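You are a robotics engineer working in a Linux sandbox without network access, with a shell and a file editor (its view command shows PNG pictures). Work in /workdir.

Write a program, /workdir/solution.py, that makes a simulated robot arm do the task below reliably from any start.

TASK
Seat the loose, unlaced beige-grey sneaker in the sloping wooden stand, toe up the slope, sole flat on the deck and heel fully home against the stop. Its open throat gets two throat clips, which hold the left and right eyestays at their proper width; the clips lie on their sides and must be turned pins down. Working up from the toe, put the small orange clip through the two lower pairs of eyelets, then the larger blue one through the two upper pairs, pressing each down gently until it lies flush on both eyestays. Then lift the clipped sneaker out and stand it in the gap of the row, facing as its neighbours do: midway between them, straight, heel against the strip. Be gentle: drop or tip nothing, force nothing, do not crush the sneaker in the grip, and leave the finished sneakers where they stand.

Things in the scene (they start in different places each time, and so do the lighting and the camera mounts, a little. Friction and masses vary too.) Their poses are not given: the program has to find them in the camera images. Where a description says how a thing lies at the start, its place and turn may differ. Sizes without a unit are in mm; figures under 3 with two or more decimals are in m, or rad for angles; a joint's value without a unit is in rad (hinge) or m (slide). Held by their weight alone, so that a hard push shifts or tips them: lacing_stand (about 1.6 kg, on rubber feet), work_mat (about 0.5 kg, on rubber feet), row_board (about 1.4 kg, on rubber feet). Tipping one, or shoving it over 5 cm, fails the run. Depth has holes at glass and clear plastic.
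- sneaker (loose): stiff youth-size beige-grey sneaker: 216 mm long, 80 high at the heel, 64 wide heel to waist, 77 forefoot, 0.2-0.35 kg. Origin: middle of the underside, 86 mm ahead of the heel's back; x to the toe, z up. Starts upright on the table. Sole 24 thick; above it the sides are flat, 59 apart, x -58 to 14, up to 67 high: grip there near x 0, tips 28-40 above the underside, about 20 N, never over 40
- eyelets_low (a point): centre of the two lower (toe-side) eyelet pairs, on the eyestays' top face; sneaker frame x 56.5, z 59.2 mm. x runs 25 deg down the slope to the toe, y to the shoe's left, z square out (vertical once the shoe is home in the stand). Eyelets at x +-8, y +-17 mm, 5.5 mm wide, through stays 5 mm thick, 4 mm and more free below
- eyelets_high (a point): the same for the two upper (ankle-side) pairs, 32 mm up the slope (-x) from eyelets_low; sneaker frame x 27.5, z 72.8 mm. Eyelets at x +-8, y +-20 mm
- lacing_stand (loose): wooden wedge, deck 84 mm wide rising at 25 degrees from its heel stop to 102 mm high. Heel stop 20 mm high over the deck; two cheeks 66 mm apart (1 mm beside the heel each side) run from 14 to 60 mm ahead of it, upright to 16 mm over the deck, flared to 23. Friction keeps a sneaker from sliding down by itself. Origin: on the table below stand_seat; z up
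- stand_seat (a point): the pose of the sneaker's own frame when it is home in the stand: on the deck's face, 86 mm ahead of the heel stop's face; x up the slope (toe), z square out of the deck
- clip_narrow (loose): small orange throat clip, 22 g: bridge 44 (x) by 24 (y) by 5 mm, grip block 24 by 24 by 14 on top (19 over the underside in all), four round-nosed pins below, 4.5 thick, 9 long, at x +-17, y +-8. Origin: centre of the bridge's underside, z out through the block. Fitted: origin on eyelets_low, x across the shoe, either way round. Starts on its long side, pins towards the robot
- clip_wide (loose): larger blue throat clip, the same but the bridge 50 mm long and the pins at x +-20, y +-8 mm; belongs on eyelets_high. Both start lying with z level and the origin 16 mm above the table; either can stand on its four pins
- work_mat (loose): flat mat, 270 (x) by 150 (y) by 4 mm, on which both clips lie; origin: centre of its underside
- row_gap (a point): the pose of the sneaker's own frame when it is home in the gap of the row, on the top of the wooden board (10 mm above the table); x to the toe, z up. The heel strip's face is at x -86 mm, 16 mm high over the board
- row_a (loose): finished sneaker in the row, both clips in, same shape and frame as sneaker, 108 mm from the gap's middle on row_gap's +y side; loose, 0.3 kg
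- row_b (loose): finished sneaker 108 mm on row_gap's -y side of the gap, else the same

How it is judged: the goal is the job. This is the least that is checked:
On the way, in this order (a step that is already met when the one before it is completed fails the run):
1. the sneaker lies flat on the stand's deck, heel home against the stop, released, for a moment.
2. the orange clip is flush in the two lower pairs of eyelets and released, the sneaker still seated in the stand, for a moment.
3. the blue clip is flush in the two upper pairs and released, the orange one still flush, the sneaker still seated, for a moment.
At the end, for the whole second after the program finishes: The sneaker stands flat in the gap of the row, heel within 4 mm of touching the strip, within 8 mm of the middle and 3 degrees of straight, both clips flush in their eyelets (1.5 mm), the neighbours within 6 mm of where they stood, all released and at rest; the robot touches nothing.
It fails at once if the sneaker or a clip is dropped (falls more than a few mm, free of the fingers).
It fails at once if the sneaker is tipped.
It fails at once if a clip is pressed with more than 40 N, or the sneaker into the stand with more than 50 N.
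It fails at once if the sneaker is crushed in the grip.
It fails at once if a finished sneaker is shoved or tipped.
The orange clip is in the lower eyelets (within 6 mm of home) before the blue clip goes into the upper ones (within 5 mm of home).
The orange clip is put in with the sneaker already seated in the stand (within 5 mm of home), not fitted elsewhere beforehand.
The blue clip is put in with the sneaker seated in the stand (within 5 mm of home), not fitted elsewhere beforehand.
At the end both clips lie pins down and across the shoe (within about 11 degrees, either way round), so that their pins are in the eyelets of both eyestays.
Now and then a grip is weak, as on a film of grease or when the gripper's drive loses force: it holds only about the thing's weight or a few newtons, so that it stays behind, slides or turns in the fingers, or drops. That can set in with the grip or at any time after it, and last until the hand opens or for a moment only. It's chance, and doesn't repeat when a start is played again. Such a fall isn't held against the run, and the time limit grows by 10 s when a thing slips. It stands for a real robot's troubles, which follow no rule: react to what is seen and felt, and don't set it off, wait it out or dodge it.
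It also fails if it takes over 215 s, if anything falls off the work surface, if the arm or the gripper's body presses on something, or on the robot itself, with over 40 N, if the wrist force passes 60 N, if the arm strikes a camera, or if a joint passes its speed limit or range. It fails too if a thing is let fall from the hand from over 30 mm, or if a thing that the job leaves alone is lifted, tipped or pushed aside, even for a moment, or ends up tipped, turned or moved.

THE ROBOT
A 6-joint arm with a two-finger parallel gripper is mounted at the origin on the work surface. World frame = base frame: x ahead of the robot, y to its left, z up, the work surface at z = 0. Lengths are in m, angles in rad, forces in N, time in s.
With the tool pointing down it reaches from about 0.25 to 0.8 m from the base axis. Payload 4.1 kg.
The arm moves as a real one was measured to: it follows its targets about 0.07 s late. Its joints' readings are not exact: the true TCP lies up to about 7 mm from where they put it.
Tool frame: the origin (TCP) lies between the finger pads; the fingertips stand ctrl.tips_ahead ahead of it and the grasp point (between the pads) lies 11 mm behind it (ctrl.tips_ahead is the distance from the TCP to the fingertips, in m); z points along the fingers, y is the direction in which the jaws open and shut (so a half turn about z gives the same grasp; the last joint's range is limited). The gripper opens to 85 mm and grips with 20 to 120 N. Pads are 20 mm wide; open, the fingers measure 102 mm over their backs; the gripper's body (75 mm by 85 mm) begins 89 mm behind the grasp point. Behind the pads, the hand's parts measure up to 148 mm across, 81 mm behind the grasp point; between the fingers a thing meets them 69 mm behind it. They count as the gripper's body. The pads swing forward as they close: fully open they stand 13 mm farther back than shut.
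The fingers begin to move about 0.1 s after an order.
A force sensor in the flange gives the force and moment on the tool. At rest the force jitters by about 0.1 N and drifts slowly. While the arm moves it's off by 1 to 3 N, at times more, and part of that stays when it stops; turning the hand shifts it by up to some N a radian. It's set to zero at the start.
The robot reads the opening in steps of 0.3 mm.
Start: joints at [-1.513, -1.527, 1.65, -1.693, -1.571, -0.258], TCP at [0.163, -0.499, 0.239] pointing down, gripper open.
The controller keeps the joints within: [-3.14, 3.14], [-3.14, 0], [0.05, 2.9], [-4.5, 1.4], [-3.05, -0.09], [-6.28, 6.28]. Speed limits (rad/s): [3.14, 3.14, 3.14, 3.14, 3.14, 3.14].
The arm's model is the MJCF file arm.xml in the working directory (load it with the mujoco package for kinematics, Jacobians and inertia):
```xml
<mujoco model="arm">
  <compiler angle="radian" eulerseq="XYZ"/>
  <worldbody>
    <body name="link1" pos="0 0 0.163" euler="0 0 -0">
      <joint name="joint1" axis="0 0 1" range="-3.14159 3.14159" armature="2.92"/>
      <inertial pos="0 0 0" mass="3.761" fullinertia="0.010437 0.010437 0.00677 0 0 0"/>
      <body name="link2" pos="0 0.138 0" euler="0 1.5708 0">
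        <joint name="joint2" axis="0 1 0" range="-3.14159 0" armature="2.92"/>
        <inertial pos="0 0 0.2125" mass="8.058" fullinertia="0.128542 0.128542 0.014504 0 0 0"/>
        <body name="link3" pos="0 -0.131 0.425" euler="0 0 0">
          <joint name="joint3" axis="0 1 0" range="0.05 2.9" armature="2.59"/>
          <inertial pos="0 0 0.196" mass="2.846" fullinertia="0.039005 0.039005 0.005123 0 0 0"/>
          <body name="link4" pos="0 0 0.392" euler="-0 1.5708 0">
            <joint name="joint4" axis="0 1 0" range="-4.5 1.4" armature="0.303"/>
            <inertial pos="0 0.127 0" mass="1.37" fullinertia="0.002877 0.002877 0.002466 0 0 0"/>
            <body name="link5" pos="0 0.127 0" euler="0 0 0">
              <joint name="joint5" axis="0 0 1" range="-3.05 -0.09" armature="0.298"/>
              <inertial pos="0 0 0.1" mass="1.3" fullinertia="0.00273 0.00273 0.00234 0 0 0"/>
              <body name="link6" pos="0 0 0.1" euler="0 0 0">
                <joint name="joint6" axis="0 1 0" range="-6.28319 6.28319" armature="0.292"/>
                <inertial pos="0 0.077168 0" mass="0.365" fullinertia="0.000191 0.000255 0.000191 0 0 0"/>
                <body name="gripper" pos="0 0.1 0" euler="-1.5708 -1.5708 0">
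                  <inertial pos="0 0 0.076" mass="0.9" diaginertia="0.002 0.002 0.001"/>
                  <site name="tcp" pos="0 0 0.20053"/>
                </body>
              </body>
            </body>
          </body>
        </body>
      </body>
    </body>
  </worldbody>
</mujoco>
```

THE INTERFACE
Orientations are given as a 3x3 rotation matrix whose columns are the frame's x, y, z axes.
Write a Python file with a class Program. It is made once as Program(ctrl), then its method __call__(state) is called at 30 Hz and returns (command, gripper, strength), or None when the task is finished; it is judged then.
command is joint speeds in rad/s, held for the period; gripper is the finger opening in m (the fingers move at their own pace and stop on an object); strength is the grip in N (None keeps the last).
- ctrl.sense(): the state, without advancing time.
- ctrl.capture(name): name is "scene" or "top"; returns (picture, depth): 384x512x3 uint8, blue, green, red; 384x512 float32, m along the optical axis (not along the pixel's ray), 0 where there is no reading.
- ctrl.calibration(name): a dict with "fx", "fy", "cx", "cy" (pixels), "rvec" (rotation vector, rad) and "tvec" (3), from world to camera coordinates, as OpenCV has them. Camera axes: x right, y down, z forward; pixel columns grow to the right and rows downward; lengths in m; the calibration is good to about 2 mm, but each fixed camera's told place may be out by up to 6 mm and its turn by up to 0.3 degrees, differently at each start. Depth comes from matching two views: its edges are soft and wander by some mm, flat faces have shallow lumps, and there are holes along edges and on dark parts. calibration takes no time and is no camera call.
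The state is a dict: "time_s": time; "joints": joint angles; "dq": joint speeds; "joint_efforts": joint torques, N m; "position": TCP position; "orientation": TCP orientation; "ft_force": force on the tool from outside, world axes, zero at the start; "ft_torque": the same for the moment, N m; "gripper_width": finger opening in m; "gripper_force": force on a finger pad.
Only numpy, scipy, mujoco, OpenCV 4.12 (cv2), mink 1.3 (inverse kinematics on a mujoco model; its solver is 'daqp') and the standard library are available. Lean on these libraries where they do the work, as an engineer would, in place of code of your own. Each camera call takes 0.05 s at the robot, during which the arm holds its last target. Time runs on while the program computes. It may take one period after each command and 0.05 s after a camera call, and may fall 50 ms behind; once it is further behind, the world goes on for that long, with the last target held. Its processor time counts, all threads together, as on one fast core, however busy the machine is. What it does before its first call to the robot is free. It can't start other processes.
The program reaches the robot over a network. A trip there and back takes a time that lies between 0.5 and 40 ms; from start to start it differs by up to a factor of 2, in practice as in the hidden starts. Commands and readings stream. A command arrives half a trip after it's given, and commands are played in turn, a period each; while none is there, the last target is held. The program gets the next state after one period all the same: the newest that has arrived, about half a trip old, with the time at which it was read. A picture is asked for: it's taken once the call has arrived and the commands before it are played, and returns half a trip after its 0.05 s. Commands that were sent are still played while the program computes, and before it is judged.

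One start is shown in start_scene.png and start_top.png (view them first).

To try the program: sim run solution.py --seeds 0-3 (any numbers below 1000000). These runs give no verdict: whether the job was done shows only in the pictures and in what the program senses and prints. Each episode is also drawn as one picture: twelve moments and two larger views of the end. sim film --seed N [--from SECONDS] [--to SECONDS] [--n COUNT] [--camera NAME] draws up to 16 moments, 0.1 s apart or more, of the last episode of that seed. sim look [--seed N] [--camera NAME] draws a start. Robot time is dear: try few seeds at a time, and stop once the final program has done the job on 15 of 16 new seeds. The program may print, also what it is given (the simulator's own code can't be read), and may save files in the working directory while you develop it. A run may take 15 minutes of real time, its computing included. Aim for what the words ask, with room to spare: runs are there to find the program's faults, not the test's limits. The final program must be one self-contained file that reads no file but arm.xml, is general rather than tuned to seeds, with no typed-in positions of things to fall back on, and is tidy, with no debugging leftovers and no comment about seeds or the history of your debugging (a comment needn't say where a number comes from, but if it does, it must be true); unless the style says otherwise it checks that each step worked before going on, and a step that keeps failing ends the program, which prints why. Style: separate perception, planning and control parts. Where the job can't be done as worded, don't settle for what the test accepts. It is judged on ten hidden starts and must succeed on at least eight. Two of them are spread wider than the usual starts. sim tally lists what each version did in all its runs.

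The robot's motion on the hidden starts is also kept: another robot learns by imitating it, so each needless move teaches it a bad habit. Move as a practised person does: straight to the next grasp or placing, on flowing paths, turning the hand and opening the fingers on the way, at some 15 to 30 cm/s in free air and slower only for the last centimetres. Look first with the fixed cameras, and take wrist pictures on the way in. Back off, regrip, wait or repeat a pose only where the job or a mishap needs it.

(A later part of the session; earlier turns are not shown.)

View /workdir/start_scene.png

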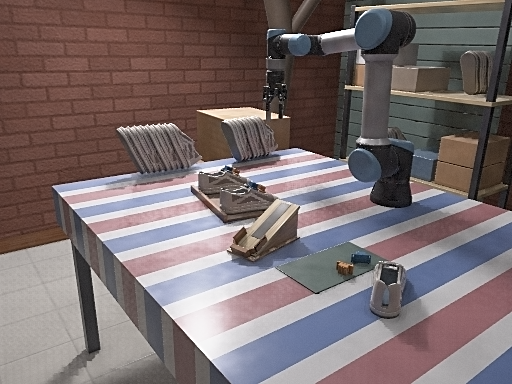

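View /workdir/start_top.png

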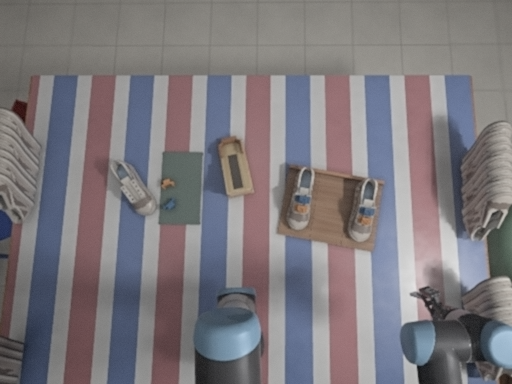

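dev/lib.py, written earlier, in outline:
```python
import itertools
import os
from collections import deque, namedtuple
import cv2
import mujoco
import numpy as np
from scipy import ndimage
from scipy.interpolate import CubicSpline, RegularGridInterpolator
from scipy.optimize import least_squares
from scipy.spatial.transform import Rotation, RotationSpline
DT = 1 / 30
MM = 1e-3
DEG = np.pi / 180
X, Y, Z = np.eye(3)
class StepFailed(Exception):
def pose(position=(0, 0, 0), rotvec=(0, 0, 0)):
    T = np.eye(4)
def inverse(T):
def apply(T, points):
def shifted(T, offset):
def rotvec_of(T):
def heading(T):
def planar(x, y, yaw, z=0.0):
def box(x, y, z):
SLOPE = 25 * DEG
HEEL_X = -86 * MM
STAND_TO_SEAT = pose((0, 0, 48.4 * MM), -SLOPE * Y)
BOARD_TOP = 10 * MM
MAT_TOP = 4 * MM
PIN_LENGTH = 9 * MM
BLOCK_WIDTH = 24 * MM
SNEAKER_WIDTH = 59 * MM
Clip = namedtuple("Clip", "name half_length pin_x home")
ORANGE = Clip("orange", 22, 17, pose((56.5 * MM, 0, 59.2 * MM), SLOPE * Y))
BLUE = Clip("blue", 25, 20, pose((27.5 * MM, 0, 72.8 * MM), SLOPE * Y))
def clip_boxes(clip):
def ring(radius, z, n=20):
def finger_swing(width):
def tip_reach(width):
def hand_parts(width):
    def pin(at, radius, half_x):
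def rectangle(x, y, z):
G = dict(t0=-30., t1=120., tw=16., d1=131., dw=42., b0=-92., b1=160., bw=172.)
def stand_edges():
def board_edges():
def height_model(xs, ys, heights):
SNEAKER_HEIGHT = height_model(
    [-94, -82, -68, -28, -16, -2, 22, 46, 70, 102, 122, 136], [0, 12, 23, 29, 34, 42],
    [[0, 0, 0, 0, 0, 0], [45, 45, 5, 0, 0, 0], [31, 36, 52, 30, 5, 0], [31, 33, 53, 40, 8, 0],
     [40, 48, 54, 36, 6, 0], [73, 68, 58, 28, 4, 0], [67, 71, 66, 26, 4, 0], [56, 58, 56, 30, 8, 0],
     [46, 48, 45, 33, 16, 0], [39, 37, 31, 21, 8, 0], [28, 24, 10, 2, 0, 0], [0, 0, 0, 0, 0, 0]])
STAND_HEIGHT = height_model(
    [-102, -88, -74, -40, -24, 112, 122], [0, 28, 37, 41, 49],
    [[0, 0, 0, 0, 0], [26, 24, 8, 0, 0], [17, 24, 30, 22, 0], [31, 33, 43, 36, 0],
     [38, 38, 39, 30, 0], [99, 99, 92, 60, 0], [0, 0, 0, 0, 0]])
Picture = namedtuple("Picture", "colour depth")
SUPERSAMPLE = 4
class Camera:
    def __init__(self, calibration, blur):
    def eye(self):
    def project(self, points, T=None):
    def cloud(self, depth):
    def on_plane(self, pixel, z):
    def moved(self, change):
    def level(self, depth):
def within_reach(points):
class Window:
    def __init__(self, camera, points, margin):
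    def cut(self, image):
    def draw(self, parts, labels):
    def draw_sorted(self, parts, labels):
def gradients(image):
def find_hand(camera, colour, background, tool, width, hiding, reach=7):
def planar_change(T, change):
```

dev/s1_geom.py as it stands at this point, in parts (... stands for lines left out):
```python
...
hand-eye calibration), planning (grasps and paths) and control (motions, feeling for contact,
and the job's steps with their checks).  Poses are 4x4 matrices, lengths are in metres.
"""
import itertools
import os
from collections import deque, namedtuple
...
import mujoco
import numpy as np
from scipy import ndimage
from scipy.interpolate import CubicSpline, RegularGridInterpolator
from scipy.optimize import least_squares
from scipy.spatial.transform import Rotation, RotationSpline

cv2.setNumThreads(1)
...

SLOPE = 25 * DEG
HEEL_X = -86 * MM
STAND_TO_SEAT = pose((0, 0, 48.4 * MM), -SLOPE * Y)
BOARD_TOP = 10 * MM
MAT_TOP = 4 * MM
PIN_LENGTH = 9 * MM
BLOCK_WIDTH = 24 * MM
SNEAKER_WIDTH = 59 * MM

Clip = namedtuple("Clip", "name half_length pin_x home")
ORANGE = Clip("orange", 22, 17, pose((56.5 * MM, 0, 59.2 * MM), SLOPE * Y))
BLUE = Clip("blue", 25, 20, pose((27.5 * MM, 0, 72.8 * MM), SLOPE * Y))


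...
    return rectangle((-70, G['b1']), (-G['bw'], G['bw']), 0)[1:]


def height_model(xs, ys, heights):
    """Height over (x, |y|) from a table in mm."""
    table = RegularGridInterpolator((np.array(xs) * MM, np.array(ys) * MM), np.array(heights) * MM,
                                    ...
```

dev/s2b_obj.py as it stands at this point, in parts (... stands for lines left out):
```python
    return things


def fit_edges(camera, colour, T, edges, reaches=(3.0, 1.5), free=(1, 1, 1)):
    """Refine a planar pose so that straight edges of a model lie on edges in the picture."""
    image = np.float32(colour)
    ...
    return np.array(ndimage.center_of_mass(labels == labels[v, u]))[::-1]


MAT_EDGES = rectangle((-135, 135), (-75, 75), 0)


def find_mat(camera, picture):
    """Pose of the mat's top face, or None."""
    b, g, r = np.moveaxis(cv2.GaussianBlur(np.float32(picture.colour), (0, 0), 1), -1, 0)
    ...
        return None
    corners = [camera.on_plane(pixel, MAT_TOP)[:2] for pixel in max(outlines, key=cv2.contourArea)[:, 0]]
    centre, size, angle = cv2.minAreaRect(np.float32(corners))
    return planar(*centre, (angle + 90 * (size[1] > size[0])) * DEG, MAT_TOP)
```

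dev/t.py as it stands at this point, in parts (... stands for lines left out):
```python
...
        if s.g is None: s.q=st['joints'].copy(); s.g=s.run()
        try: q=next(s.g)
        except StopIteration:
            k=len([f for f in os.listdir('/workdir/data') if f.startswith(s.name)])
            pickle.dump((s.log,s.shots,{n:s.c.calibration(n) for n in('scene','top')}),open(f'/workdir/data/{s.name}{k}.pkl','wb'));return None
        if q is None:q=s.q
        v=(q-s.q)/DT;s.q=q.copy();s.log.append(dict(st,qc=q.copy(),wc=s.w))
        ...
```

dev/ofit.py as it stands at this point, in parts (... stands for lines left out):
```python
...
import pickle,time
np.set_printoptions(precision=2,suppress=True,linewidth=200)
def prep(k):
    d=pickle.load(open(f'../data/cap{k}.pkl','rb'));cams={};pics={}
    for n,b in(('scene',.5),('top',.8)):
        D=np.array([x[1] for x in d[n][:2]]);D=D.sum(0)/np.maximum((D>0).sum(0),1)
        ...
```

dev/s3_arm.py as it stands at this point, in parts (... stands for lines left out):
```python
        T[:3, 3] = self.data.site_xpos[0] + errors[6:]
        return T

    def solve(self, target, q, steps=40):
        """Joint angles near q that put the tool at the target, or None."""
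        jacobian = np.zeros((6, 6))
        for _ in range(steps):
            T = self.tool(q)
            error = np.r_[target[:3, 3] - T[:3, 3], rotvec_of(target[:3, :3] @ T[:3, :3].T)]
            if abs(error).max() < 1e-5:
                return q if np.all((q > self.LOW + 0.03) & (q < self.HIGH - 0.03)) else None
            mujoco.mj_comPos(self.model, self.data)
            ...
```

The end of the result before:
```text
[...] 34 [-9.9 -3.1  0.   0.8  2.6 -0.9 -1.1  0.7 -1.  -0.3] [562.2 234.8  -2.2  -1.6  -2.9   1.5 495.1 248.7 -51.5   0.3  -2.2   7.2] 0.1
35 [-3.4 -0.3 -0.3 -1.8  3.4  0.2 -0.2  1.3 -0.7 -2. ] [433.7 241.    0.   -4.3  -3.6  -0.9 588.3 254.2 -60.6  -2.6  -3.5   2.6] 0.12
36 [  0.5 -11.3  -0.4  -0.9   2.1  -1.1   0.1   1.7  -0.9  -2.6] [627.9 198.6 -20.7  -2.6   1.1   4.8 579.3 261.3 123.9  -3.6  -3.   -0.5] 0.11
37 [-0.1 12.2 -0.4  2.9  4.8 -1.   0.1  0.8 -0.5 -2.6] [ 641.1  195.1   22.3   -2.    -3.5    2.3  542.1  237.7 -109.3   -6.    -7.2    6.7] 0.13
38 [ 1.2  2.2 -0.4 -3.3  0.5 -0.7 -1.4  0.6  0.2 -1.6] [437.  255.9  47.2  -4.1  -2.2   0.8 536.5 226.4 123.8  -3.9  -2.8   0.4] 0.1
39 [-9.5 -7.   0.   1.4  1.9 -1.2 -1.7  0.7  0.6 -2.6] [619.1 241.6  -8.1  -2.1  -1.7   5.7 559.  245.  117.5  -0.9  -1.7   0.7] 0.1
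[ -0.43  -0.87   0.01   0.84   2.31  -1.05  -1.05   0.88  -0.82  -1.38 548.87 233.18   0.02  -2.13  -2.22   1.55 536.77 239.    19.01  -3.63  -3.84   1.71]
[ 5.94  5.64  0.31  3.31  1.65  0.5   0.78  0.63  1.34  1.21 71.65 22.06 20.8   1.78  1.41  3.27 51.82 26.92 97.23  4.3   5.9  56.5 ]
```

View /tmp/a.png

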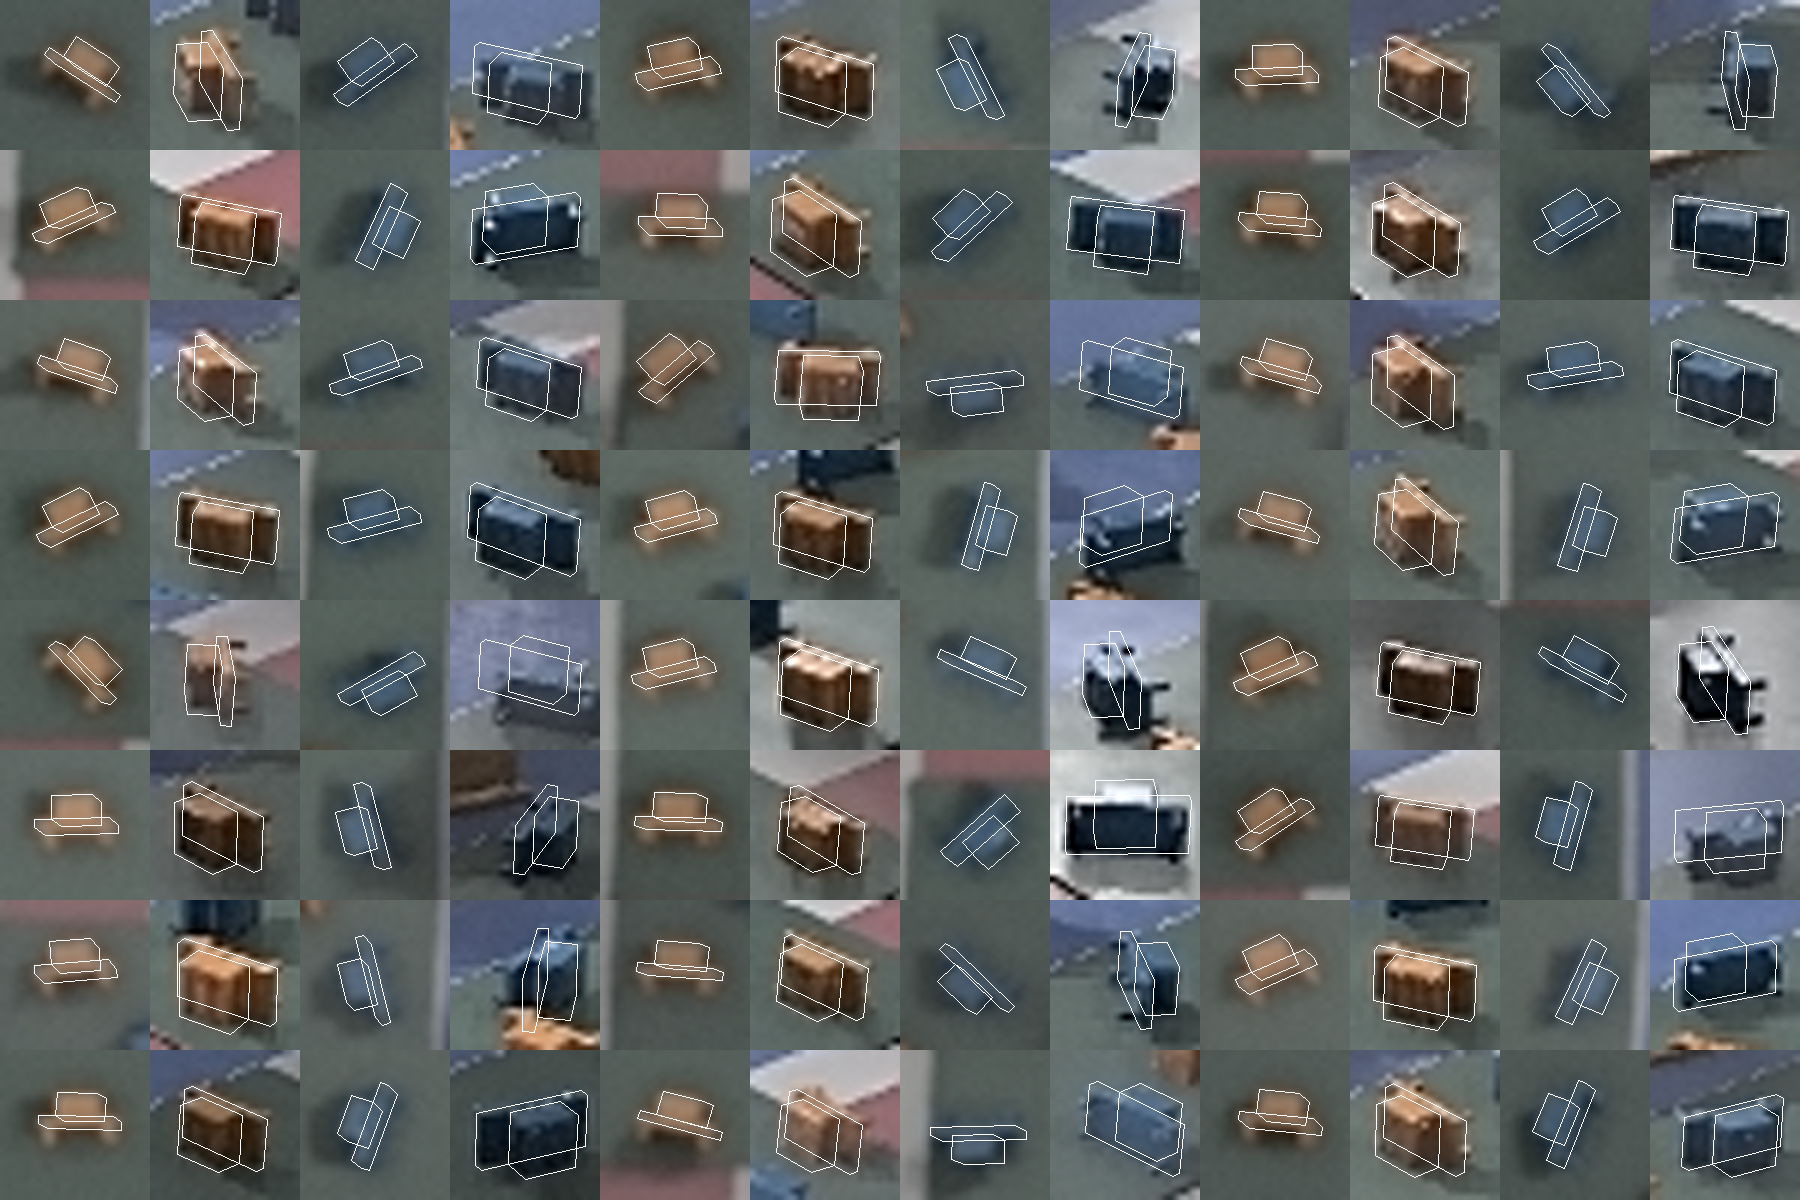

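```bash
cd /workdir/dev; python - <<'E'
s=open('s1_geom.py').read()
a=s.index("G = dict(");b=s.index("def height_model")
s=s[:a]+'''TAPE_EDGES = [apply(STAND_TO_SEAT, edge) for edge in rectangle((-30, 120), (-16, 16), 0)]
DECK_EDGES = [apply(STAND_TO_SEAT, edge) for edge in rectangle((-15, 130), (-42, 42), 0)[1:]]
MAT_EDGES = rectangle((-135, 135), (-75, 75), 0)


'''+s[b:]
s=s.replace("STAND_TO_SEAT = pose((0, 0, 48.4 * MM), -SLOPE * Y)","STAND_TO_SEAT = pose((0, 0, 49.8 * MM), -24.2 * DEG * Y)     # as the cameras measure the deck")
s=s.replace("SNEAKER_WIDTH = 59 * MM\n","SNEAKER_WIDTH = 59 * MM\nROW_PITCH = 108 * MM\n")
s=s.replace("ORANGE = Clip(\"orange\", 22, 17, pose((56.5 * MM, 0, 59.2 * MM), SLOPE * Y))","ACROSS = pose(rotvec=90 * DEG * Z)\nORANGE = Clip(\"orange\", 22, 17, pose((56.5 * MM, 0, 59.2 * MM), SLOPE * Y) @ ACROSS)").replace("72.8 * MM), SLOPE * Y))","72.8 * MM), SLOPE * Y) @ ACROSS)")
open('s1_geom.py','w').write(s)
s=open('s2b_obj.py').read()
a=s.index("def fit_edges");b=s.index("BOX_FACES")
s=s[:a]+'''def match_edges(camera, colour, edges, reach):
    """Pair short pieces of straight world edges with the nearest strong edges in a picture.
    Returns the pieces' middles, their normals in the picture and the pixels found."""
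    image = np.float32(colour)
    offsets = np.arange(-reach - 0.75, reach + 0.76, 0.25)
    anchors, normals, targets = [], [], []
    for a, b in edges:
        ends = camera.project(np.array([a, b]))
        length = np.linalg.norm(ends[1] - ends[0])
        normal = (ends[1] - ends[0])[::-1] * (1, -1) / length
        cuts = np.linspace(2 / length, 1 - 2 / length, max(3, int(length / 8) + 2))
        for start, stop in zip(cuts, cuts[1:]):
            piece = a + np.linspace(start, stop, 7)[:, None] * (b - a)
            pixels = camera.project(piece)
            grid = np.float32(pixels[:, None] + offsets[:, None] * normal)
            profile = cv2.remap(image, grid[..., 0], grid[..., 1], cv2.INTER_CUBIC).mean(0)
            strength = np.linalg.norm(profile[4:] - profile[:-4], axis=1)
            i = 1 + np.argmax(strength[1:-1] * (1 - 0.3 * (offsets[3:-3] / reach) ** 2))
            before, peak, after = strength[i - 1:i + 2]
            if peak > max(before, after, 6):
                fine = 0.25 * (after - before) / (2 * (2 * peak - before - after))
                anchors.append(piece[3])
                normals.append(normal)
                targets.append(pixels[3] + (offsets[i + 2] + fine) * normal)
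    return np.array(anchors), np.array(normals), np.array(targets)


def fit_edges(camera, colour, T, edges, reaches=(3.0, 2.0, 1.5)):
    """Refine a planar pose so that a model's edges lie on the picture's; None if they do not."""
    for reach in reaches:
        anchors, normals, targets = match_edges(camera, colour, [apply(T, e) for e in edges], reach)
        if len(anchors) < 8:
            return None
        anchors = apply(inverse(T), anchors)

        def errors(change):
            return ((camera.project(apply(planar_change(T, change), anchors)) - targets) * normals).sum(1)

        fit = least_squares(errors, np.zeros(3), loss="cauchy", f_scale=0.4, x_scale=(1, 1, 10))
        T = planar_change(T, fit.x)
    return T if np.median(abs(fit.fun)) < 0.5 else None


'''+s[b:]
s=s.replace('''MAT_EDGES = rectangle((-135, 135), (-75, 75), 0)


''','')
s=s.replace("    return planar(*centre, (angle + 90 * (size[1] > size[0])) * DEG, MAT_TOP)","    rough = planar(*centre, (angle + 90 * (size[1] > size[0])) * DEG, MAT_TOP)\n    return fit_edges(camera, picture.colour, rough, MAT_EDGES)")
open('s2b_obj.py','w').write(s)
E
cat > s4_eyes.py <<'E'


class Eyes:
    """The two fixed cameras.  The levelled top camera defines the world; the scene camera and
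    the arm's joint errors are fitted to it from shared edges and from sightings of the hand."""

    # Expected size of: joint errors, base shift, scene camera shift, scene camera turn.
    SPREAD = np.array([3.5] * 6 + [4, 4, 0.7] + [5, 5, 1] + [1, 1, 4]) * MM
    HAND_MIDDLE = np.array([0, 0, -0.09])

    def __init__(self, ctrl, arm):
        self.ctrl, self.arm = ctrl, arm
        self.top = Camera(ctrl.calibration("top"), blur=0.8)
        self.scene = Camera(ctrl.calibration("scene"), blur=0.5)
        self.cameras = {"top": self.top, "scene": self.scene}
        self.background = {}
        self.shared_edges = None
        self.sightings = []
        self.corrections = np.zeros(15)
        self.scene_levelled = None

    def take(self, name, count=1):
        shots = [self.ctrl.capture(name) for _ in range(count)]
        depths = np.array([depth for _, depth in shots])
        return Picture(np.mean([colour for colour, _ in shots], axis=0, dtype=np.float32),
                       depths.sum(0) / np.maximum((depths > 0).sum(0), 1))

    def survey(self):
        """Level the cameras and find everything on the table."""
        top, scene = self.take("top", 3), self.take("scene", 1)
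        self.background = {"top": top.colour, "scene": scene.colour}
        self.top.level(top.depth)
        self.scene.level(scene.depth)
        self.scene_levelled = copy.copy(self.scene)

        stands, sneakers = [], []
        for points in raised_things(self.top, top.depth):
            stands.append(fit_heights(points, STAND_HEIGHT, 0))
            sneakers.append(fit_heights(points, SNEAKER_HEIGHT, BOARD_TOP / 2))
        if len(stands) < 4:
            raise StepFailed("cannot see the stand and three sneakers")
        index = np.argmin([error for _, error in stands])
        stand = fit_edges(self.top, top.colour, stands[index][0], TAPE_EDGES + DECK_EDGES)
        mat = find_mat(self.top, top)
        if stand is None or mat is None:
            raise StepFailed("cannot make out the stand and the mat")
        del sneakers[index]
        sneakers = [T for T, _ in sorted(sneakers, key=lambda fit: fit[1])[:3]]
        sneaker, gap = self.split_row(top, sneakers)
        self.register_scene(scene.colour, stand, mat)
        clips = {clip: self.find_clip(top, clip, mat, near_mat=True) for clip in (ORANGE, BLUE)}
        return World(sneaker, stand, mat, gap, clips)

    def split_row(self, picture, sneakers):
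        """Tell the loose sneaker from the row's two, and place the gap by their four clips."""
        def misfit(pair):
            a, b = (sneakers[i] for i in pair)
            return np.linalg.norm(abs(apply(inverse(a), b[:3, 3])) - 2 * ROW_PITCH * Y)

        pair = min(itertools.combinations(range(3), 2), key=misfit)
        if misfit(pair) > 0.04:
            raise StepFailed("cannot make out the row")
        a, b = (sneakers[i] for i in pair)
        along = np.cross(a[:3, 3] - b[:3, 3], Z)
        along *= np.sign(along @ (a[:3, 0] + b[:3, 0]))
        gap = planar(*(a[:2, 3] + b[:2, 3]) / 2, np.arctan2(along[1], along[0]), BOARD_TOP)
        fitted = [(clip, pose(side * ROW_PITCH * Y) @ clip.home) for side in (-1, 1) for clip in (ORANGE, BLUE)]
        views = [(ClipView(self.top, picture.colour, clip, gap @ at), at) for clip, at in fitted]
        change, _ = refine(lambda x: np.concatenate([view.errors(planar_change(gap, x) @ at) for view, at in views]),
                           np.array([1.5 * MM, 1.5 * MM, 0.01]))
        loose = sneakers[3 - sum(pair)]
        return planar(*loose[:2, 3], heading(loose)), planar_change(gap, change)

    def register_scene(self, colour, stand, mat):
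        """Bring the scene camera into line with the top camera on the mat's and stand's edges."""
        edges = []
        for edge in MAT_EDGES:
            edge = apply(mat, edge)
            faces_camera = (edge.mean(0) - mat[:3, 3]) @ (self.scene.eye - edge.mean(0)) > 0
            edges.append(edge - faces_camera * MAT_TOP * Z)
        edges += [apply(stand, edge) for edge in TAPE_EDGES + DECK_EDGES]
        for reach in (5.0, 2.5, 1.5):
            self.shared_edges = match_edges(self.scene, colour, edges, reach)
            self.calibrate()

    def calibrate(self):
        anchors, normals, targets = self.shared_edges

        def errors(x):
            views = {"top": self.top.T, "scene": self.scene_levelled.moved(x[9:])}
            parts = [x / self.SPREAD, ((self.scene.project(anchors, views["scene"]) - targets) * normals).sum(1) / 0.6]
            for name, q, pixel, weight in self.sightings:
                middle = apply(self.arm.tool(q, x[:9]), self.HAND_MIDDLE)
                parts.append(weight @ (self.cameras[name].project(middle, views[name]) - pixel))
            return np.concatenate(parts)

        x = self.corrections
        for _ in range(3):
            e = errors(x)
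            J = np.array([errors(x + 0.01 * d) - e for d in np.diag(self.SPREAD)]).T / 0.01
            JW = J.T * np.r_[np.ones(15), 1 / (1 + (e[15:] / 2.5) ** 2) if _ else np.ones(len(e) - 15)]
            x = x - self.SPREAD * np.linalg.solve(JW @ J, JW @ e)
        self.corrections = x
        self.arm.errors = x[:9]
        self.scene.T = self.scene_levelled.moved(x[9:])

    def watch_hand(self, names=("scene", "top")):
        """Take pictures of the resting hand and refine the calibration with them."""
        pictures = {name: self.take(name) for name in names}
        state = self.ctrl.sense()
        q = state["joints"]
        tool, outline = self.arm.tool(q), self.arm.outline(q)
        for name, picture in pictures.items():
            camera = self.cameras[name]
            seen = find_hand(camera, picture.colour, self.background[name], tool, state["gripper_width"],
                             outline, reach=4 if len(self.sightings) > 3 else 7)
            if seen is not None:
                self.sightings.append((name, q, camera.project(apply(tool, self.HAND_MIDDLE)) + seen[0], seen[1]))
            note("  sight", name, None if seen is None else (seen[0].round(2), np.round(find_hand.dbg[:2], 2)))
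        self.calibrate()
        note("  calib", (self.arm.tool(q) - tool)[:3, 3] / MM, self.corrections / MM)
        return pictures

    def find_clip(self, picture, clip, mat, near_mat):
        """Pose of a clip that rests on the mat or the table."""
        cloud = self.top.cloud(picture.depth)
        local = apply(inverse(mat), cloud)
        allowed = (abs(local[..., 0]) < 0.15) & (abs(local[..., 1]) < 0.09) & (cloud[..., 2] < 0.04)
        pixel = find_blob(self.top, picture, clip, allowed)
        if pixel is None:
            raise StepFailed(f"cannot see the {clip.name} clip")
        x, y, _ = self.top.on_plane(pixel, 0.02)
        guesses = [on_side(x - 0.007 * np.cos(yaw), y - 0.007 * np.sin(yaw), yaw, MAT_TOP)
                   for yaw in np.arange(0, 360, 15) * DEG]
        view = ClipView(self.top, picture.colour, clip, guesses[0])
        first = int(np.argmin([(view.errors(T) ** 2).sum() for T in guesses]))
        fits = []
        for T in (guesses[first], guesses[first - 12]):
            change, cost = refine(lambda x: view.errors(planar_change(T, x)), np.array([MM, MM, 0.05]))
            fits.append((cost, planar_change(T, change)))
        note("  clip", clip.name, [round(f[0], 1) for f in fits])
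        return min(fits, key=lambda fit: fit[0])[1]
E
cat > s5_plan.py <<'E'


# ======================================================================================
# Planning
# ======================================================================================

SNEAKER_BOXES = [box((-86, 20), (-32, 32), (0, 80)), box((20, 75), (-38, 38), (0, 62)),
                 box((75, 130), (-38, 38), (0, 44))]
THROAT_BOX = box((-26, 26), (-10, 58), (-12, 0))
STAND_BOXES = [box((-98, 132), (-46, 46), (-110, 0)), box((-98, -26), (-43, 43), (0, 23))]
BOARD_BOXES = [box((-100, 162), (-174, 174), (-10, 0)), box((-100, -86), (-174, 174), (0, 16))]


class World:
    """Where things are.  A thing in the hand has no pose here."""

    def __init__(self, sneaker, stand, mat, gap, clips):
        self.sneaker, self.mat, self.gap, self.clips = sneaker, mat, gap, clips
        self.seat = stand @ STAND_TO_SEAT

    def obstacles(self, without=None):
        """Boxes as (pose, corners)."""
        boxes = [(self.seat, b) for b in STAND_BOXES] + [(self.gap, b) for b in BOARD_BOXES]
        row = [self.gap @ pose(side * ROW_PITCH * Y) for side in (-1, 1)]
        for T in row + [self.sneaker] * (self.sneaker is not None):
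            boxes += [(T, b) for b in SNEAKER_BOXES] + [(T @ ORANGE.home, THROAT_BOX)]
        clips = [(clip, T @ clip.home) for T in row for clip in (ORANGE, BLUE)]
        clips += [(clip, T) for clip, T in self.clips.items() if T is not None and clip is not without]
        return boxes + [(T, b) for clip, T in clips for b in clip_boxes(clip)[:2]]


class Obstacles:
    """Distance from points to the table and a set of boxes."""

    def __init__(self, boxes):
        frames = np.array([inverse(T @ pose(corners.mean(0))) for T, corners in boxes])
        self.turn = frames[:, :3, :3].reshape(-1, 3).T
        self.shift = frames[:, :3, 3].ravel()
        self.half = np.array([np.ptp(corners, axis=0) / 2 for _, corners in boxes])

    def to_boxes(self, points):
        outside = abs(points @ self.turn + self.shift).reshape(len(points), -1, 3) - self.half
        return np.sqrt((np.maximum(outside, 0) ** 2).sum(2).min(1))

    def to_all(self, points):
        return np.minimum(self.to_boxes(points), points[:, 2])


def box_points(corners, spacing):
    """Points on the surface of a box."""
    low, high = corners[0], corners[-1]
    axes = [np.linspace(a, b, int((b - a) / spacing) + 2) for a, b in zip(low, high)]
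    points = np.array(list(itertools.product(*axes)))
    return points[((points == low) | (points == high)).any(1)]


@functools.cache
def hand_points(width):
    """Points on the gripper's outside, in the tool frame."""
    black, pads = hand_parts(width)
    points = np.vstack([box_points(pad, 0.012) for pad in pads] + black
                       + [np.linspace(*part.reshape(2, -1, 3)[:, ::2], 4)[1:3].reshape(-1, 3) for part in black[:1]])
    return points[np.unique(np.round(points / 0.007), axis=0, return_index=True)[1]]


SNEAKER_POINTS = np.vstack([box_points(b, 0.035) for b in SNEAKER_BOXES])
SNEAKER_GRIP_X, SNEAKER_GRIP_Z = -3 * MM, 34 * MM


def sneaker_grasp():
    """Tool pose in the sneaker's frame."""
    return pose((SNEAKER_GRIP_X, 0, SNEAKER_GRIP_Z + tip_reach(SNEAKER_WIDTH)), np.pi * Y)


def clip_grasp(lean):
    """Tool pose in a clip's frame: jaws on the block's ends, the hand leaning from z towards y.
    One corner of the pads stays just above the bridge, the other just above the mat."""
    s, c = np.sin(lean), np.cos(lean)
    tip = np.array([0, np.sign(s) * min(0, 10 * c - 8.5), 7.3 + 10 * abs(s)]) * MM
    T = pose(rotvec=-lean * X) @ pose(rotvec=90 * DEG * Z) @ pose(rotvec=np.pi * Y)
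    T[:3, 3] = tip - T[:3, 2] * tip_reach(BLOCK_WIDTH)
    return T


HALF_TURN = pose(rotvec=np.pi * Z)
CLIP_OPENING = 0.040


class Planner:
    """Chooses grasps and makes timed joint paths."""

    SPEED, NEAR_SPEED, ACCELERATION, JOINT_SPEED = 0.30, 0.10, 0.7, 1.7

    def __init__(self, arm, world):
        self.arm, self.world = arm, world

    def joints_for(self, tool, near):
        """Elbow-up joint angles for a tool pose, the last joint as near as can be to `near`'s."""
        wrist = apply(tool, -0.3 * Z)
        q = np.array([np.arctan2(wrist[1], wrist[0]) - 0.25, -1.3, 1.6, -1.9, -1.57, 0])
        turn = self.arm.tool(q)[:3, :3].T @ tool[:3, :3]
        q[5] = np.arctan2(turn[1, 0] - turn[0, 1], turn[0, 0] + turn[1, 1])
        q = self.arm.solve(tool, q, 25)
        if q is None or q[2] < 0.3:
            return None
        windings = q[5] + 2 * np.pi * np.arange(-2, 3)
        windings = windings[abs(windings) < 6.0]
        q[5] = windings[np.argmin(abs(windings - near[5]))]
        return q

    def arm_clearance(self, q, obstacles):
        """Least room of the wrist to things, to the table and to the arm's own base and upper arm."""
        links = self.arm.links(q)
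        wrist = np.vstack([np.c_[np.linspace(a, b, 4), np.full(4, r)] for a, b, r in links[3:]])
        upper = np.vstack([np.linspace(*links[0][:2], 10), np.linspace(0 * Z, 0.2 * Z, 5)])
        own = np.linalg.norm(wrist[:, None, :3] - upper, axis=2).min(1) - 0.07
        return (np.minimum(own, obstacles.to_all(wrist[:, :3])) - wrist[:, 3]).min()

    def room(self, tool, q, width, obstacles):
        return min(obstacles.to_boxes(apply(tool, hand_points(width))).min(), self.arm_clearance(q, obstacles))

    def effort(self, *joints):
        """A measure of the travel through some joint poses, which also shuns the last joint's ends."""
        steps = abs(np.diff(joints, axis=0)) @ (1, 1, 0.7, 0.5, 0.5, 0.35)
        return steps.sum() + 0.5 * max(0, abs(joints[-1][5]) - 4.5)

    def grasp_sneaker(self, q, destination):
        """The way round to grip the sneaker that needs least turning."""
        options = []
        for grasp in (sneaker_grasp(), sneaker_grasp() @ HALF_TURN):
            at_pick = self.joints_for(self.world.sneaker @ grasp, q)
            at_place = None if at_pick is None else self.joints_for(destination @ grasp, at_pick)
            if at_place is not None:
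                options.append((self.effort(q, at_pick, at_place), grasp))
        if not options:
            raise StepFailed("the sneaker is out of reach")
        return min(options, key=lambda option: option[0])[1]

    def grasp_clip(self, q, clip, start, goals, leans, preferred):
        """Best (grasp, goal) that takes a clip from its pose to one of some goal poses, or None."""
        obstacles = Obstacles(self.world.obstacles(without=clip))
        options = []
        for lean in leans:
            grasp = clip_grasp(lean)
            pick = start @ grasp
            at_pick = self.joints_for(pick, q)
            if at_pick is None or self.joints_for(pick @ pose(-0.04 * Z), q) is None:
                continue
            if abs(at_pick[5] - q[5]) > np.pi / 2 or abs(at_pick[5]) > 4.5:
                other = self.joints_for(pick @ HALF_TURN, q)
                if self.effort(q, other) < self.effort(q, at_pick):
                    grasp, pick, at_pick = grasp @ HALF_TURN, pick @ HALF_TURN, other
            pick_room = self.room(pick, at_pick, CLIP_OPENING, obstacles)
            if pick_room < 0.005:
                continue
            for goal in goals:
                place = goal @ grasp
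                at_place = self.joints_for(place, at_pick)
                if at_place is None or self.joints_for(shifted(place, 0.04 * Z), at_pick) is None:
                    continue
                if self.room(place, at_place, BLOCK_WIDTH, obstacles) < 0.002:
                    continue
                cost = (0.5 * self.effort(q, at_pick, at_place) + 2.5 * abs(abs(lean) - preferred)
                        + 100 * max(0, 0.015 - pick_room) + 3 * max(0, 0.7 - min(at_pick[2], at_place[2]))
                        + 0.5 * (place[:2, 2] @ place[:2, 3] > 0))
                options.append((cost, grasp, goal))
        return min(options, key=lambda option: option[0])[1:] if options else None

    def path(self, q, goal, depart, approach, width, load=None, end_speed=0.0):
        """Joint angles per tick: straight along `depart`, over an arch that clears everything,
        and straight in from `goal` + `approach`.  `load` holds points of what the hand carries."""
        start = self.arm.tool(q)
        leave, enter = shifted(start, depart), shifted(goal, approach)
        q_leave, q_enter = self.arm.solve(leave, q), self.joints_for(enter, q)
        if q_leave is None or q_enter is None:
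            raise StepFailed("a pose on the way is out of reach")
        obstacles = Obstacles(self.world.obstacles())
        points = hand_points(round(width, 3))
        points = points if load is None else np.vstack([points, load])
        a, b = leave[:3, 3], enter[:3, 3]
        ends = [min(0.015, 0.7 * obstacles.to_all(apply(T, points)).min()) for T in (leave, enter)]
        u = np.linspace(0, 1, 41)
        progress = np.clip((u - 0.04) / 0.92, 0, 1)
        blend = q_leave + (progress ** 2 * (3 - 2 * progress))[:, None] * (q_enter - q_leave)
        turned = [self.arm.tool(joints) for joints in blend]
        best = None
        for rise in (0.0, 0.025, 0.05, 0.08, 0.12, 0.17):
            line = self.arch(a, b, depart, approach, rise)(u)
            poses = [shifted(T, p - T[:3, 3]) for T, p in zip(turned, line)]
            needed = np.minimum(0.02, np.minimum(ends[0] + 0.1 * np.linalg.norm(line - a, axis=1),
                                                 ends[1] + 0.1 * np.linalg.norm(line - b, axis=1)))
            spare = min(obstacles.to_all(apply(T, points)).min() - need
                        for T, need in zip(poses[2:-1:2], needed[2:-1:2]))
            if best is None or spare > best[0]:
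                arch = [self.arm.solve(T, joints) for T, joints in zip(poses, blend)]
                if all(joints is not None for joints in arch):
                    best = (spare, arch, rise)
                    if spare >= 0:
                        break
        if best is None or best[0] < -0.008:
            raise StepFailed("found no free path")
        note("  path", best[0] / MM, best[2])
        out, back = self.line(q, start, depart), self.line(best[1][-1], enter, -np.asarray(approach))
        limits = [self.NEAR_SPEED] * (len(out) - 1) + [self.SPEED] * len(u) + [self.NEAR_SPEED] * (len(back) - 1)
        return self.timed(np.array(out[:-1] + best[1] + back[1:]), np.array(limits), end_speed)

    @staticmethod
    def arch(a, b, depart, approach, rise):
        """A smooth curve from a to b that leaves and arrives along the given directions."""
        span = np.linalg.norm(b - a)
        out, back = (v / (np.linalg.norm(v) + 1e-9) * min(0.02 + rise / 3, span / 4) for v in (depart, approach))
        high = [a + out + (b - a) * 0.2, b + back + (a - b) * 0.2]
        if rise > 0:
            for point in high:
                point[2] = max(point[2], max(a[2], b[2]) + 2 * min(rise, 0.05) - 0.075) + max(rise - 0.03, rise / 2)
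        middle = (high[0] + high[1]) / 2
        middle[:2] *= max(1, 0.42 / np.linalg.norm(middle[:2]))
        return BSpline([0, 0, 0, 0, 0.25, 0.5, 0.75, 1, 1, 1, 1],
                       [a, a + out, high[0], middle, high[1], b + back, b], 3)

    def line(self, q, start, offset):
        joints = [q]
        for share in np.linspace(0, 1, int(np.ceil(np.linalg.norm(offset) / 0.008)) + 1)[1:]:
            joints.append(self.arm.solve(shifted(start, share * offset), joints[-1]))
            if joints[-1] is None:
                raise StepFailed("a pose on the way is out of reach")
        return joints

    def straight(self, q, goal, speed, end_speed=0.0):
        """Joint angles per tick for a short move."""
        end = self.arm.solve(goal, q)
        if end is None:
            raise StepFailed("a pose on the way is out of reach")
        return self.timed(np.linspace(q, end, 12), np.full(12, speed), end_speed)

    def timed(self, joints, limits, end_speed):
        """Sample a joint path per tick within the speed and acceleration limits."""
        places = np.array([self.arm.tool(q)[:3, 3] for q in joints])
        steps = np.hypot(np.linalg.norm(np.diff(places, axis=0), axis=1),
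                         0.6 * abs(np.diff(joints, axis=0)).max(1) * self.SPEED / self.JOINT_SPEED) + 1e-7
        s = np.r_[0, np.cumsum(steps)]
        curve = CubicSpline(s, joints)
        fine = np.linspace(0, s[-1], 200)
        speed = np.minimum(np.interp(fine, s, limits), self.JOINT_SPEED / (abs(curve(fine, 1)).max(1) + 1e-9))
        bend = np.linalg.norm(CubicSpline(s, places)(fine, 2), axis=1)
        speed = np.minimum(speed, np.sqrt(2 * self.ACCELERATION / (bend + 1e-9)))
        speed[0], speed[-1] = 0.0, end_speed
        gain = 2 * self.ACCELERATION * abs(fine[:, None] - fine)
        speed = np.sqrt((speed ** 2 + gain).min(1))
        times = np.r_[0, np.cumsum(2 * fine[1] / (speed[1:] + speed[:-1]))]
        ticks = np.arange(-4 * DT, times[-1] + 5 * DT, DT)
        along = np.interp(ticks, times, fine) + end_speed * np.maximum(ticks - times[-1], 0)
        return list(curve(np.convolve(along, np.ones(5) / 5, "valid")[1:]))
E
cat > s6_ctl.py <<'E'


# ======================================================================================
# Control
# ======================================================================================

class Slipped(Exception):
    """The thing in the hand has left it or moved in it."""


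class Robot:
    """Motions of arm and gripper.  Each is a generator that yields once per control tick."""

    def __init__(self, arm):
        self.arm = arm
        self.state = None
        self.target = None
        self.opening, self.strength = 0.085, 20.0
        self.held_width = None
        self.forces = deque(maxlen=8)
        self.force_zero = np.zeros(3)

    def update(self, state):
        self.state = state
        self.forces.append(state["ft_force"])
        if self.target is None:
            self.target = state["joints"].copy()

    @property
    def tool(self):
        """Where the tool is told to be."""
        return self.arm.tool(self.target)

    @property
    def actual(self):
        """Where the tool is."""
        return self.arm.tool(self.state["joints"])

    @property
    def force(self):
        return self.state["ft_force"] - self.force_zero

    def tare(self, ticks=2):
        self.force_zero = np.mean(list(self.forces)[-ticks:], axis=0)

    def tick(self):
        yield
        if self.held_width is not None and self.state["gripper_width"] < self.held_width - 0.004:
            raise Slipped("the grip is empty")

    def wait(self, ticks):
        for _ in range(ticks):
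            yield from self.tick()

    def follow(self, path):
        for q in path:
            self.target = q
            yield from self.tick()

    def nudge(self, velocity):
        """Move the tool for one tick at a world velocity."""
        q = self.arm.solve(shifted(self.tool, velocity * DT), self.target, tolerance=1e-7)
        if q is None:
            raise StepFailed("the arm is at the end of its reach")
        self.target = q
        yield from self.tick()

    def close(self, strength):
        """Shut the jaws until they stop; returns the opening."""
        self.opening, self.strength = 0.0, strength
        widths = deque(maxlen=4)
        for tick in range(60):
            yield
            widths.append(self.state["gripper_width"])
            if tick > 6 and np.ptp(widths) < 0.4 * MM:
                break
        return widths[-1]

    def open(self, width):
        self.held_width = None
        self.opening = width
        for _ in range(30):
            yield
            if self.state["gripper_width"] > width - 0.004:
                break

    def give(self, axes, gain, slack=1.0, limit=0.01):
        """Velocity that yields to the force along some axes."""
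        push = np.asarray(axes) @ self.force
        return np.clip(gain * (push - np.clip(push, -slack, slack)), -limit, limit) @ np.asarray(axes)

    def touch(self, direction, travel, speed, force, loose=(), gain=1e-3):
        """Move along a direction until the force against it is reached.  Returns whether it was."""
        for _ in range(int(travel / speed / DT)):
            if -self.force @ direction > force:
                return True
            yield from self.nudge(speed * direction + (self.give(loose, gain) if len(loose) else 0))
        return False


class Job:
    """The steps of the task."""

    def __init__(self, ctrl, arm, robot):
        self.arm, self.robot = arm, robot
        self.eyes = Eyes(ctrl, arm)
        self.world = self.planner = None

    def go(self, goal, depart=0 * Z, approach=0 * Z, load=None, end_speed=0.0):
        robot = self.robot
        width = robot.held_width or robot.opening
        yield from robot.follow(self.planner.path(robot.target, goal, depart, approach, width, load, end_speed))

    def move(self, goal, speed=0.08, end_speed=0.0):
        yield from self.robot.follow(self.planner.straight(self.robot.target, goal, speed, end_speed))

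    def look(self):
        yield from self.robot.wait(2)
        return self.eyes.watch_hand()

    def run(self):
        robot = self.robot
        world = self.world = self.eyes.survey()
        self.planner = Planner(self.arm, world)
        grasp = self.planner.grasp_sneaker(robot.target, world.seat)
        yield from self.go(world.sneaker @ grasp, approach=0.055 * Z)
        note("close")
        width = yield from robot.close(22)
        note("width", width, robot.state["gripper_force"])
        robot.held_width = width
        lying, q_grasp = world.sneaker, robot.state["joints"]
        world.sneaker = None
        seat = world.seat
        load = apply(inverse(grasp), SNEAKER_POINTS)
        yield from self.go(seat @ pose((0.012, 0, 0.032)) @ grasp, 0.02 * Z, 0.005 * seat[:3, 2], load)
        yield from self.look()
        off = (inverse(lying) @ self.arm.tool(q_grasp))[:3, 3]
        note("inhand", off / MM)
        grasp[[0, 2], 3] = off[[0, 2]]
        robot.tare()
        yield from self.move(seat @ pose((0.012, 0, 0.024)) @ grasp, end_speed=0.012)
        note("down")
        ok = yield from robot.touch(-seat[:3, 2], 0.035, 0.012, 4.0, [seat[:3, 1]])
        note("touch", ok, (inverse(seat) @ robot.actual @ inverse(grasp))[:3, 3] / MM)
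        yield from robot.wait(10)
        yield from self.move(shifted(robot.actual, 0.0007 * seat[:3, 2]))
        yield from robot.wait(10)
        note("back")
        ok = yield from robot.touch(-seat[:3, 0], 0.025, 0.008, 5.0, [seat[:3, 1]])
        note("touch", ok, (inverse(seat) @ robot.actual @ inverse(grasp))[:3, 3] / MM)
        yield from robot.wait(10)
        yield from self.move(robot.actual)
        ok = yield from robot.touch(-seat[:3, 2], 0.005, 0.004, 3.0, [seat[:3, 1]])
        yield from robot.wait(5)
        placed = inverse(seat) @ robot.actual @ inverse(grasp)
        note("release", placed[:3, 3] / MM, rotvec_of(placed) / DEG)
        yield from robot.open(0.08)
        yield from self.look()
        placed = inverse(seat) @ robot.actual @ inverse(grasp)
        world.sneaker = seat @ pose(placed[1, 3] * Y)
        depart = 0.05 * seat[:3, 2]
        for clip in (ORANGE, BLUE):
            home = world.sneaker @ clip.home
            lying = world.clips[clip]
            plan = self.planner.grasp_clip(robot.target, clip, lying, [home, home @ HALF_TURN], np.arange(25, 66, 5) * DEG, 45 * DEG)
            if plan is None:
                raise StepFailed("no grasp")
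            hold, goal = plan
            note("plan", np.arccos(-hold[2, 2]) / DEG, (goal @ hold)[:3, 2])
            pick = lying @ hold
            path = self.planner.path(robot.target, pick @ pose(-0.03 * Z), depart, -0.005 * pick[:3, 2], robot.opening)
            yield from robot.follow(path[:len(path) // 2])
            robot.opening = CLIP_OPENING
            yield from robot.follow(path[len(path) // 2:])
            yield from self.look()
            yield from self.move(pick)
            width = yield from robot.close(30)
            note("width", width, robot.state["gripper_force"])
            robot.held_width, q_grasp = width, robot.state["joints"]
            yield from self.look()
            world.clips[clip] = None
            load = apply(inverse(hold), np.vstack(clip_boxes(clip)))
            yield from self.go(shifted(goal @ hold, 0.022 * Z), 0.015 * Z, 0.005 * Z, load)
            yield from self.look()
            off = (inverse(lying) @ self.arm.tool(q_grasp))[:3, 3]
            note("inhand", (off - hold[:3, 3]) / MM)
            hold[1:3, 3] = off[1:]
            robot.tare()
            yield from self.move(shifted(goal @ hold, 0.013 * Z), end_speed=0.006)
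            note("down")
            ok = yield from robot.touch(-goal[:3, 2], 0.02, 0.006, 4.0, goal[:3, :2].T)
            note("touch", ok, (inverse(goal) @ robot.actual @ inverse(hold))[:3, 3] / MM)
            yield from robot.wait(10)
            for _ in range(60):
                yield from robot.nudge(robot.give(goal[:3, :2].T, 1e-3, 0.3) + np.clip(robot.force[2] - 5, -5, 5) * 0.5e-3 * Z)
            note("end", (inverse(goal) @ robot.actual @ inverse(hold))[:3, 3] / MM)
            yield from self.look()
            yield from robot.open(0.04)
            world.clips[clip] = goal
            depart = 0.02 * Z - 0.012 * robot.tool[:3, 2]
        yield from self.move(shifted(robot.tool, 0.06 * Z))
        yield from self.look()


class Program:
    def __init__(self, ctrl):
        arm = Arm()
        self.robot = Robot(arm)
        self.steps = Job(ctrl, arm, self.robot).run()

    def __call__(self, state):
        self.robot.update(state)
        before = self.robot.target
        try:
            next(self.steps)
        except StopIteration:
            return None
        except StepFailed as reason:
            print("Stopped:", reason)
            return None
        return (self.robot.target - before) / DT, self.robot.opening, self.robot.strength
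E
cat > s7_dbg.py <<'E'


import pickle, traceback
np.set_printoptions(precision=2, suppress=True, linewidth=200)
LOG = dict(ticks=[], pics=[], notes=[], t=0)
def note(*a):
    LOG['notes'].append((LOG['t'], a)); print('%.2f' % LOG['t'], *a)
class Rec:
    def __init__(s, c): s.c = c; s.tips_ahead = c.tips_ahead
    def sense(s): return s.c.sense()
    def calibration(s, n): LOG[n] = s.c.calibration(n); return LOG[n]
    def capture(s, n):
        r = s.c.capture(n); LOG['pics'].append((n, r, s.c.sense())); return r
Inner = Program
class Program:
    def __init__(s, c): s.p = Inner(Rec(c))
    def __call__(s, st):
        LOG['t'] = st['time_s']
        try: r = s.p(st)
        except Exception: print(traceback.format_exc()); r = None
        LOG['ticks'].append(dict(st, qc=s.p.robot.target, wc=s.p.robot.opening, zero=s.p.robot.force_zero, err=s.p.robot.arm.errors))
        if r is None:
            k = len([f for f in os.listdir('/workdir/data') if f.startswith('run')])
            pickle.dump(LOG, open(f'/workdir/data/run{k}.pkl', 'wb')); print('saved', k)
        return r
E
sed -i 's/^import itertools/import copy\nimport functools\nimport itertools/; s/import CubicSpline, Reg/import BSpline, CubicSpline, Reg/; s/import Rotation, RotationSpline/import Rotation/' s1_geom.py
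sed -i 's/def solve(self, target, q, steps=40)/def solve(self, target, q, steps=40, tolerance=1e-5)/; s/abs(error).max() < 1e-5/abs(error).max() < tolerance/' s3_arm.py
cat > mk.sh <<'E'
cd /workdir/dev; cat s1_geom.py s2_cam.py s2b_obj.py s3_arm.py s4_eyes.py s5_plan.py s6_ctl.py s7_dbg.py > lib.py; cp lib.py t.py
E
sh mk.sh; cat > off.py <<'E'
import lib
from lib import *
import time
class Fake:
    def __init__(s,k): s.d=pickle.load(open(f'../data/cap{k}.pkl','rb'));s.i=0
    def calibration(s,n):return s.d[n+'_cal']
    def capture(s,n):s.i+=1;return s.d[n][s.i%4]
if __name__=='__main__':
  lib.note=lambda *a:N.append(a[1:])
  for k in range(40):
    N=[];f=Fake(k);arm=Arm();e=Eyes(f,arm);t=time.time();w=e.survey();t1=time.time()-t;P=Planner(arm,w);q=f.d['state']['joints']
    A,Nn,Tg=e.shared_edges;r=((e.scene.project(A)-Tg)*Nn).sum(1)
    g=P.grasp_sneaker(q,w.seat);p=P.path(q,w.sneaker@g,0*Z,.055*Z,.085);q=p[-1];w.sneaker=None
    p2=P.path(q,w.seat@pose((.012,0,.032))@g,.02*Z,.005*w.seat[:3,2],.059,apply(inverse(g),SNEAKER_POINTS));q=p2[-1];w.sneaker=w.seat;o=[]
    for c in(ORANGE,BLUE):
        h=w.seat@c.home;t=time.time();pl=P.grasp_clip(q,c,w.clips[c],[h,h@HALF_TURN],np.arange(25,66,5)*DEG,45*DEG);t2=time.time()-t
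        o.append(None if pl is None else (round(np.arccos(-pl[0][2,2])/DEG),'heel' if (pl[1]@pl[0])[0,2]<0 else 'toe'));w.clips[c]=h
    print(k,'%.2f %.2f'%(t1,t2),e.corrections[9:]*1000,np.median(abs(r)).round(2),len(p)/30,len(p2)/30,o,[np.round(n,0).tolist() if not isinstance(n[0],str) else np.round(n[1]).tolist() for n in N])
E
python off.py
```

```text
Traceback (most recent call last):
  File "/workdir/dev/off.py", line 11, in <module>
    N=[];f=Fake(k);arm=Arm();e=Eyes(f,arm);t=time.time();w=e.survey();t1=time.time()-t;P=Planner(arm,w);q=f.d['state']['joints']
                                                           ~~~~~~~~^^
  File "/workdir/dev/lib.py", line 587, in survey
    clips = {clip: self.find_clip(top, clip, mat, near_mat=True) for clip in (ORANGE, BLUE)}
             ^^^^^^^^^^^^^^^^^^^^^^^^^^^^^^^^^^^^^^^^^^^^^^^^^^^
TypeError: unhashable type: 'numpy.ndarray'
```

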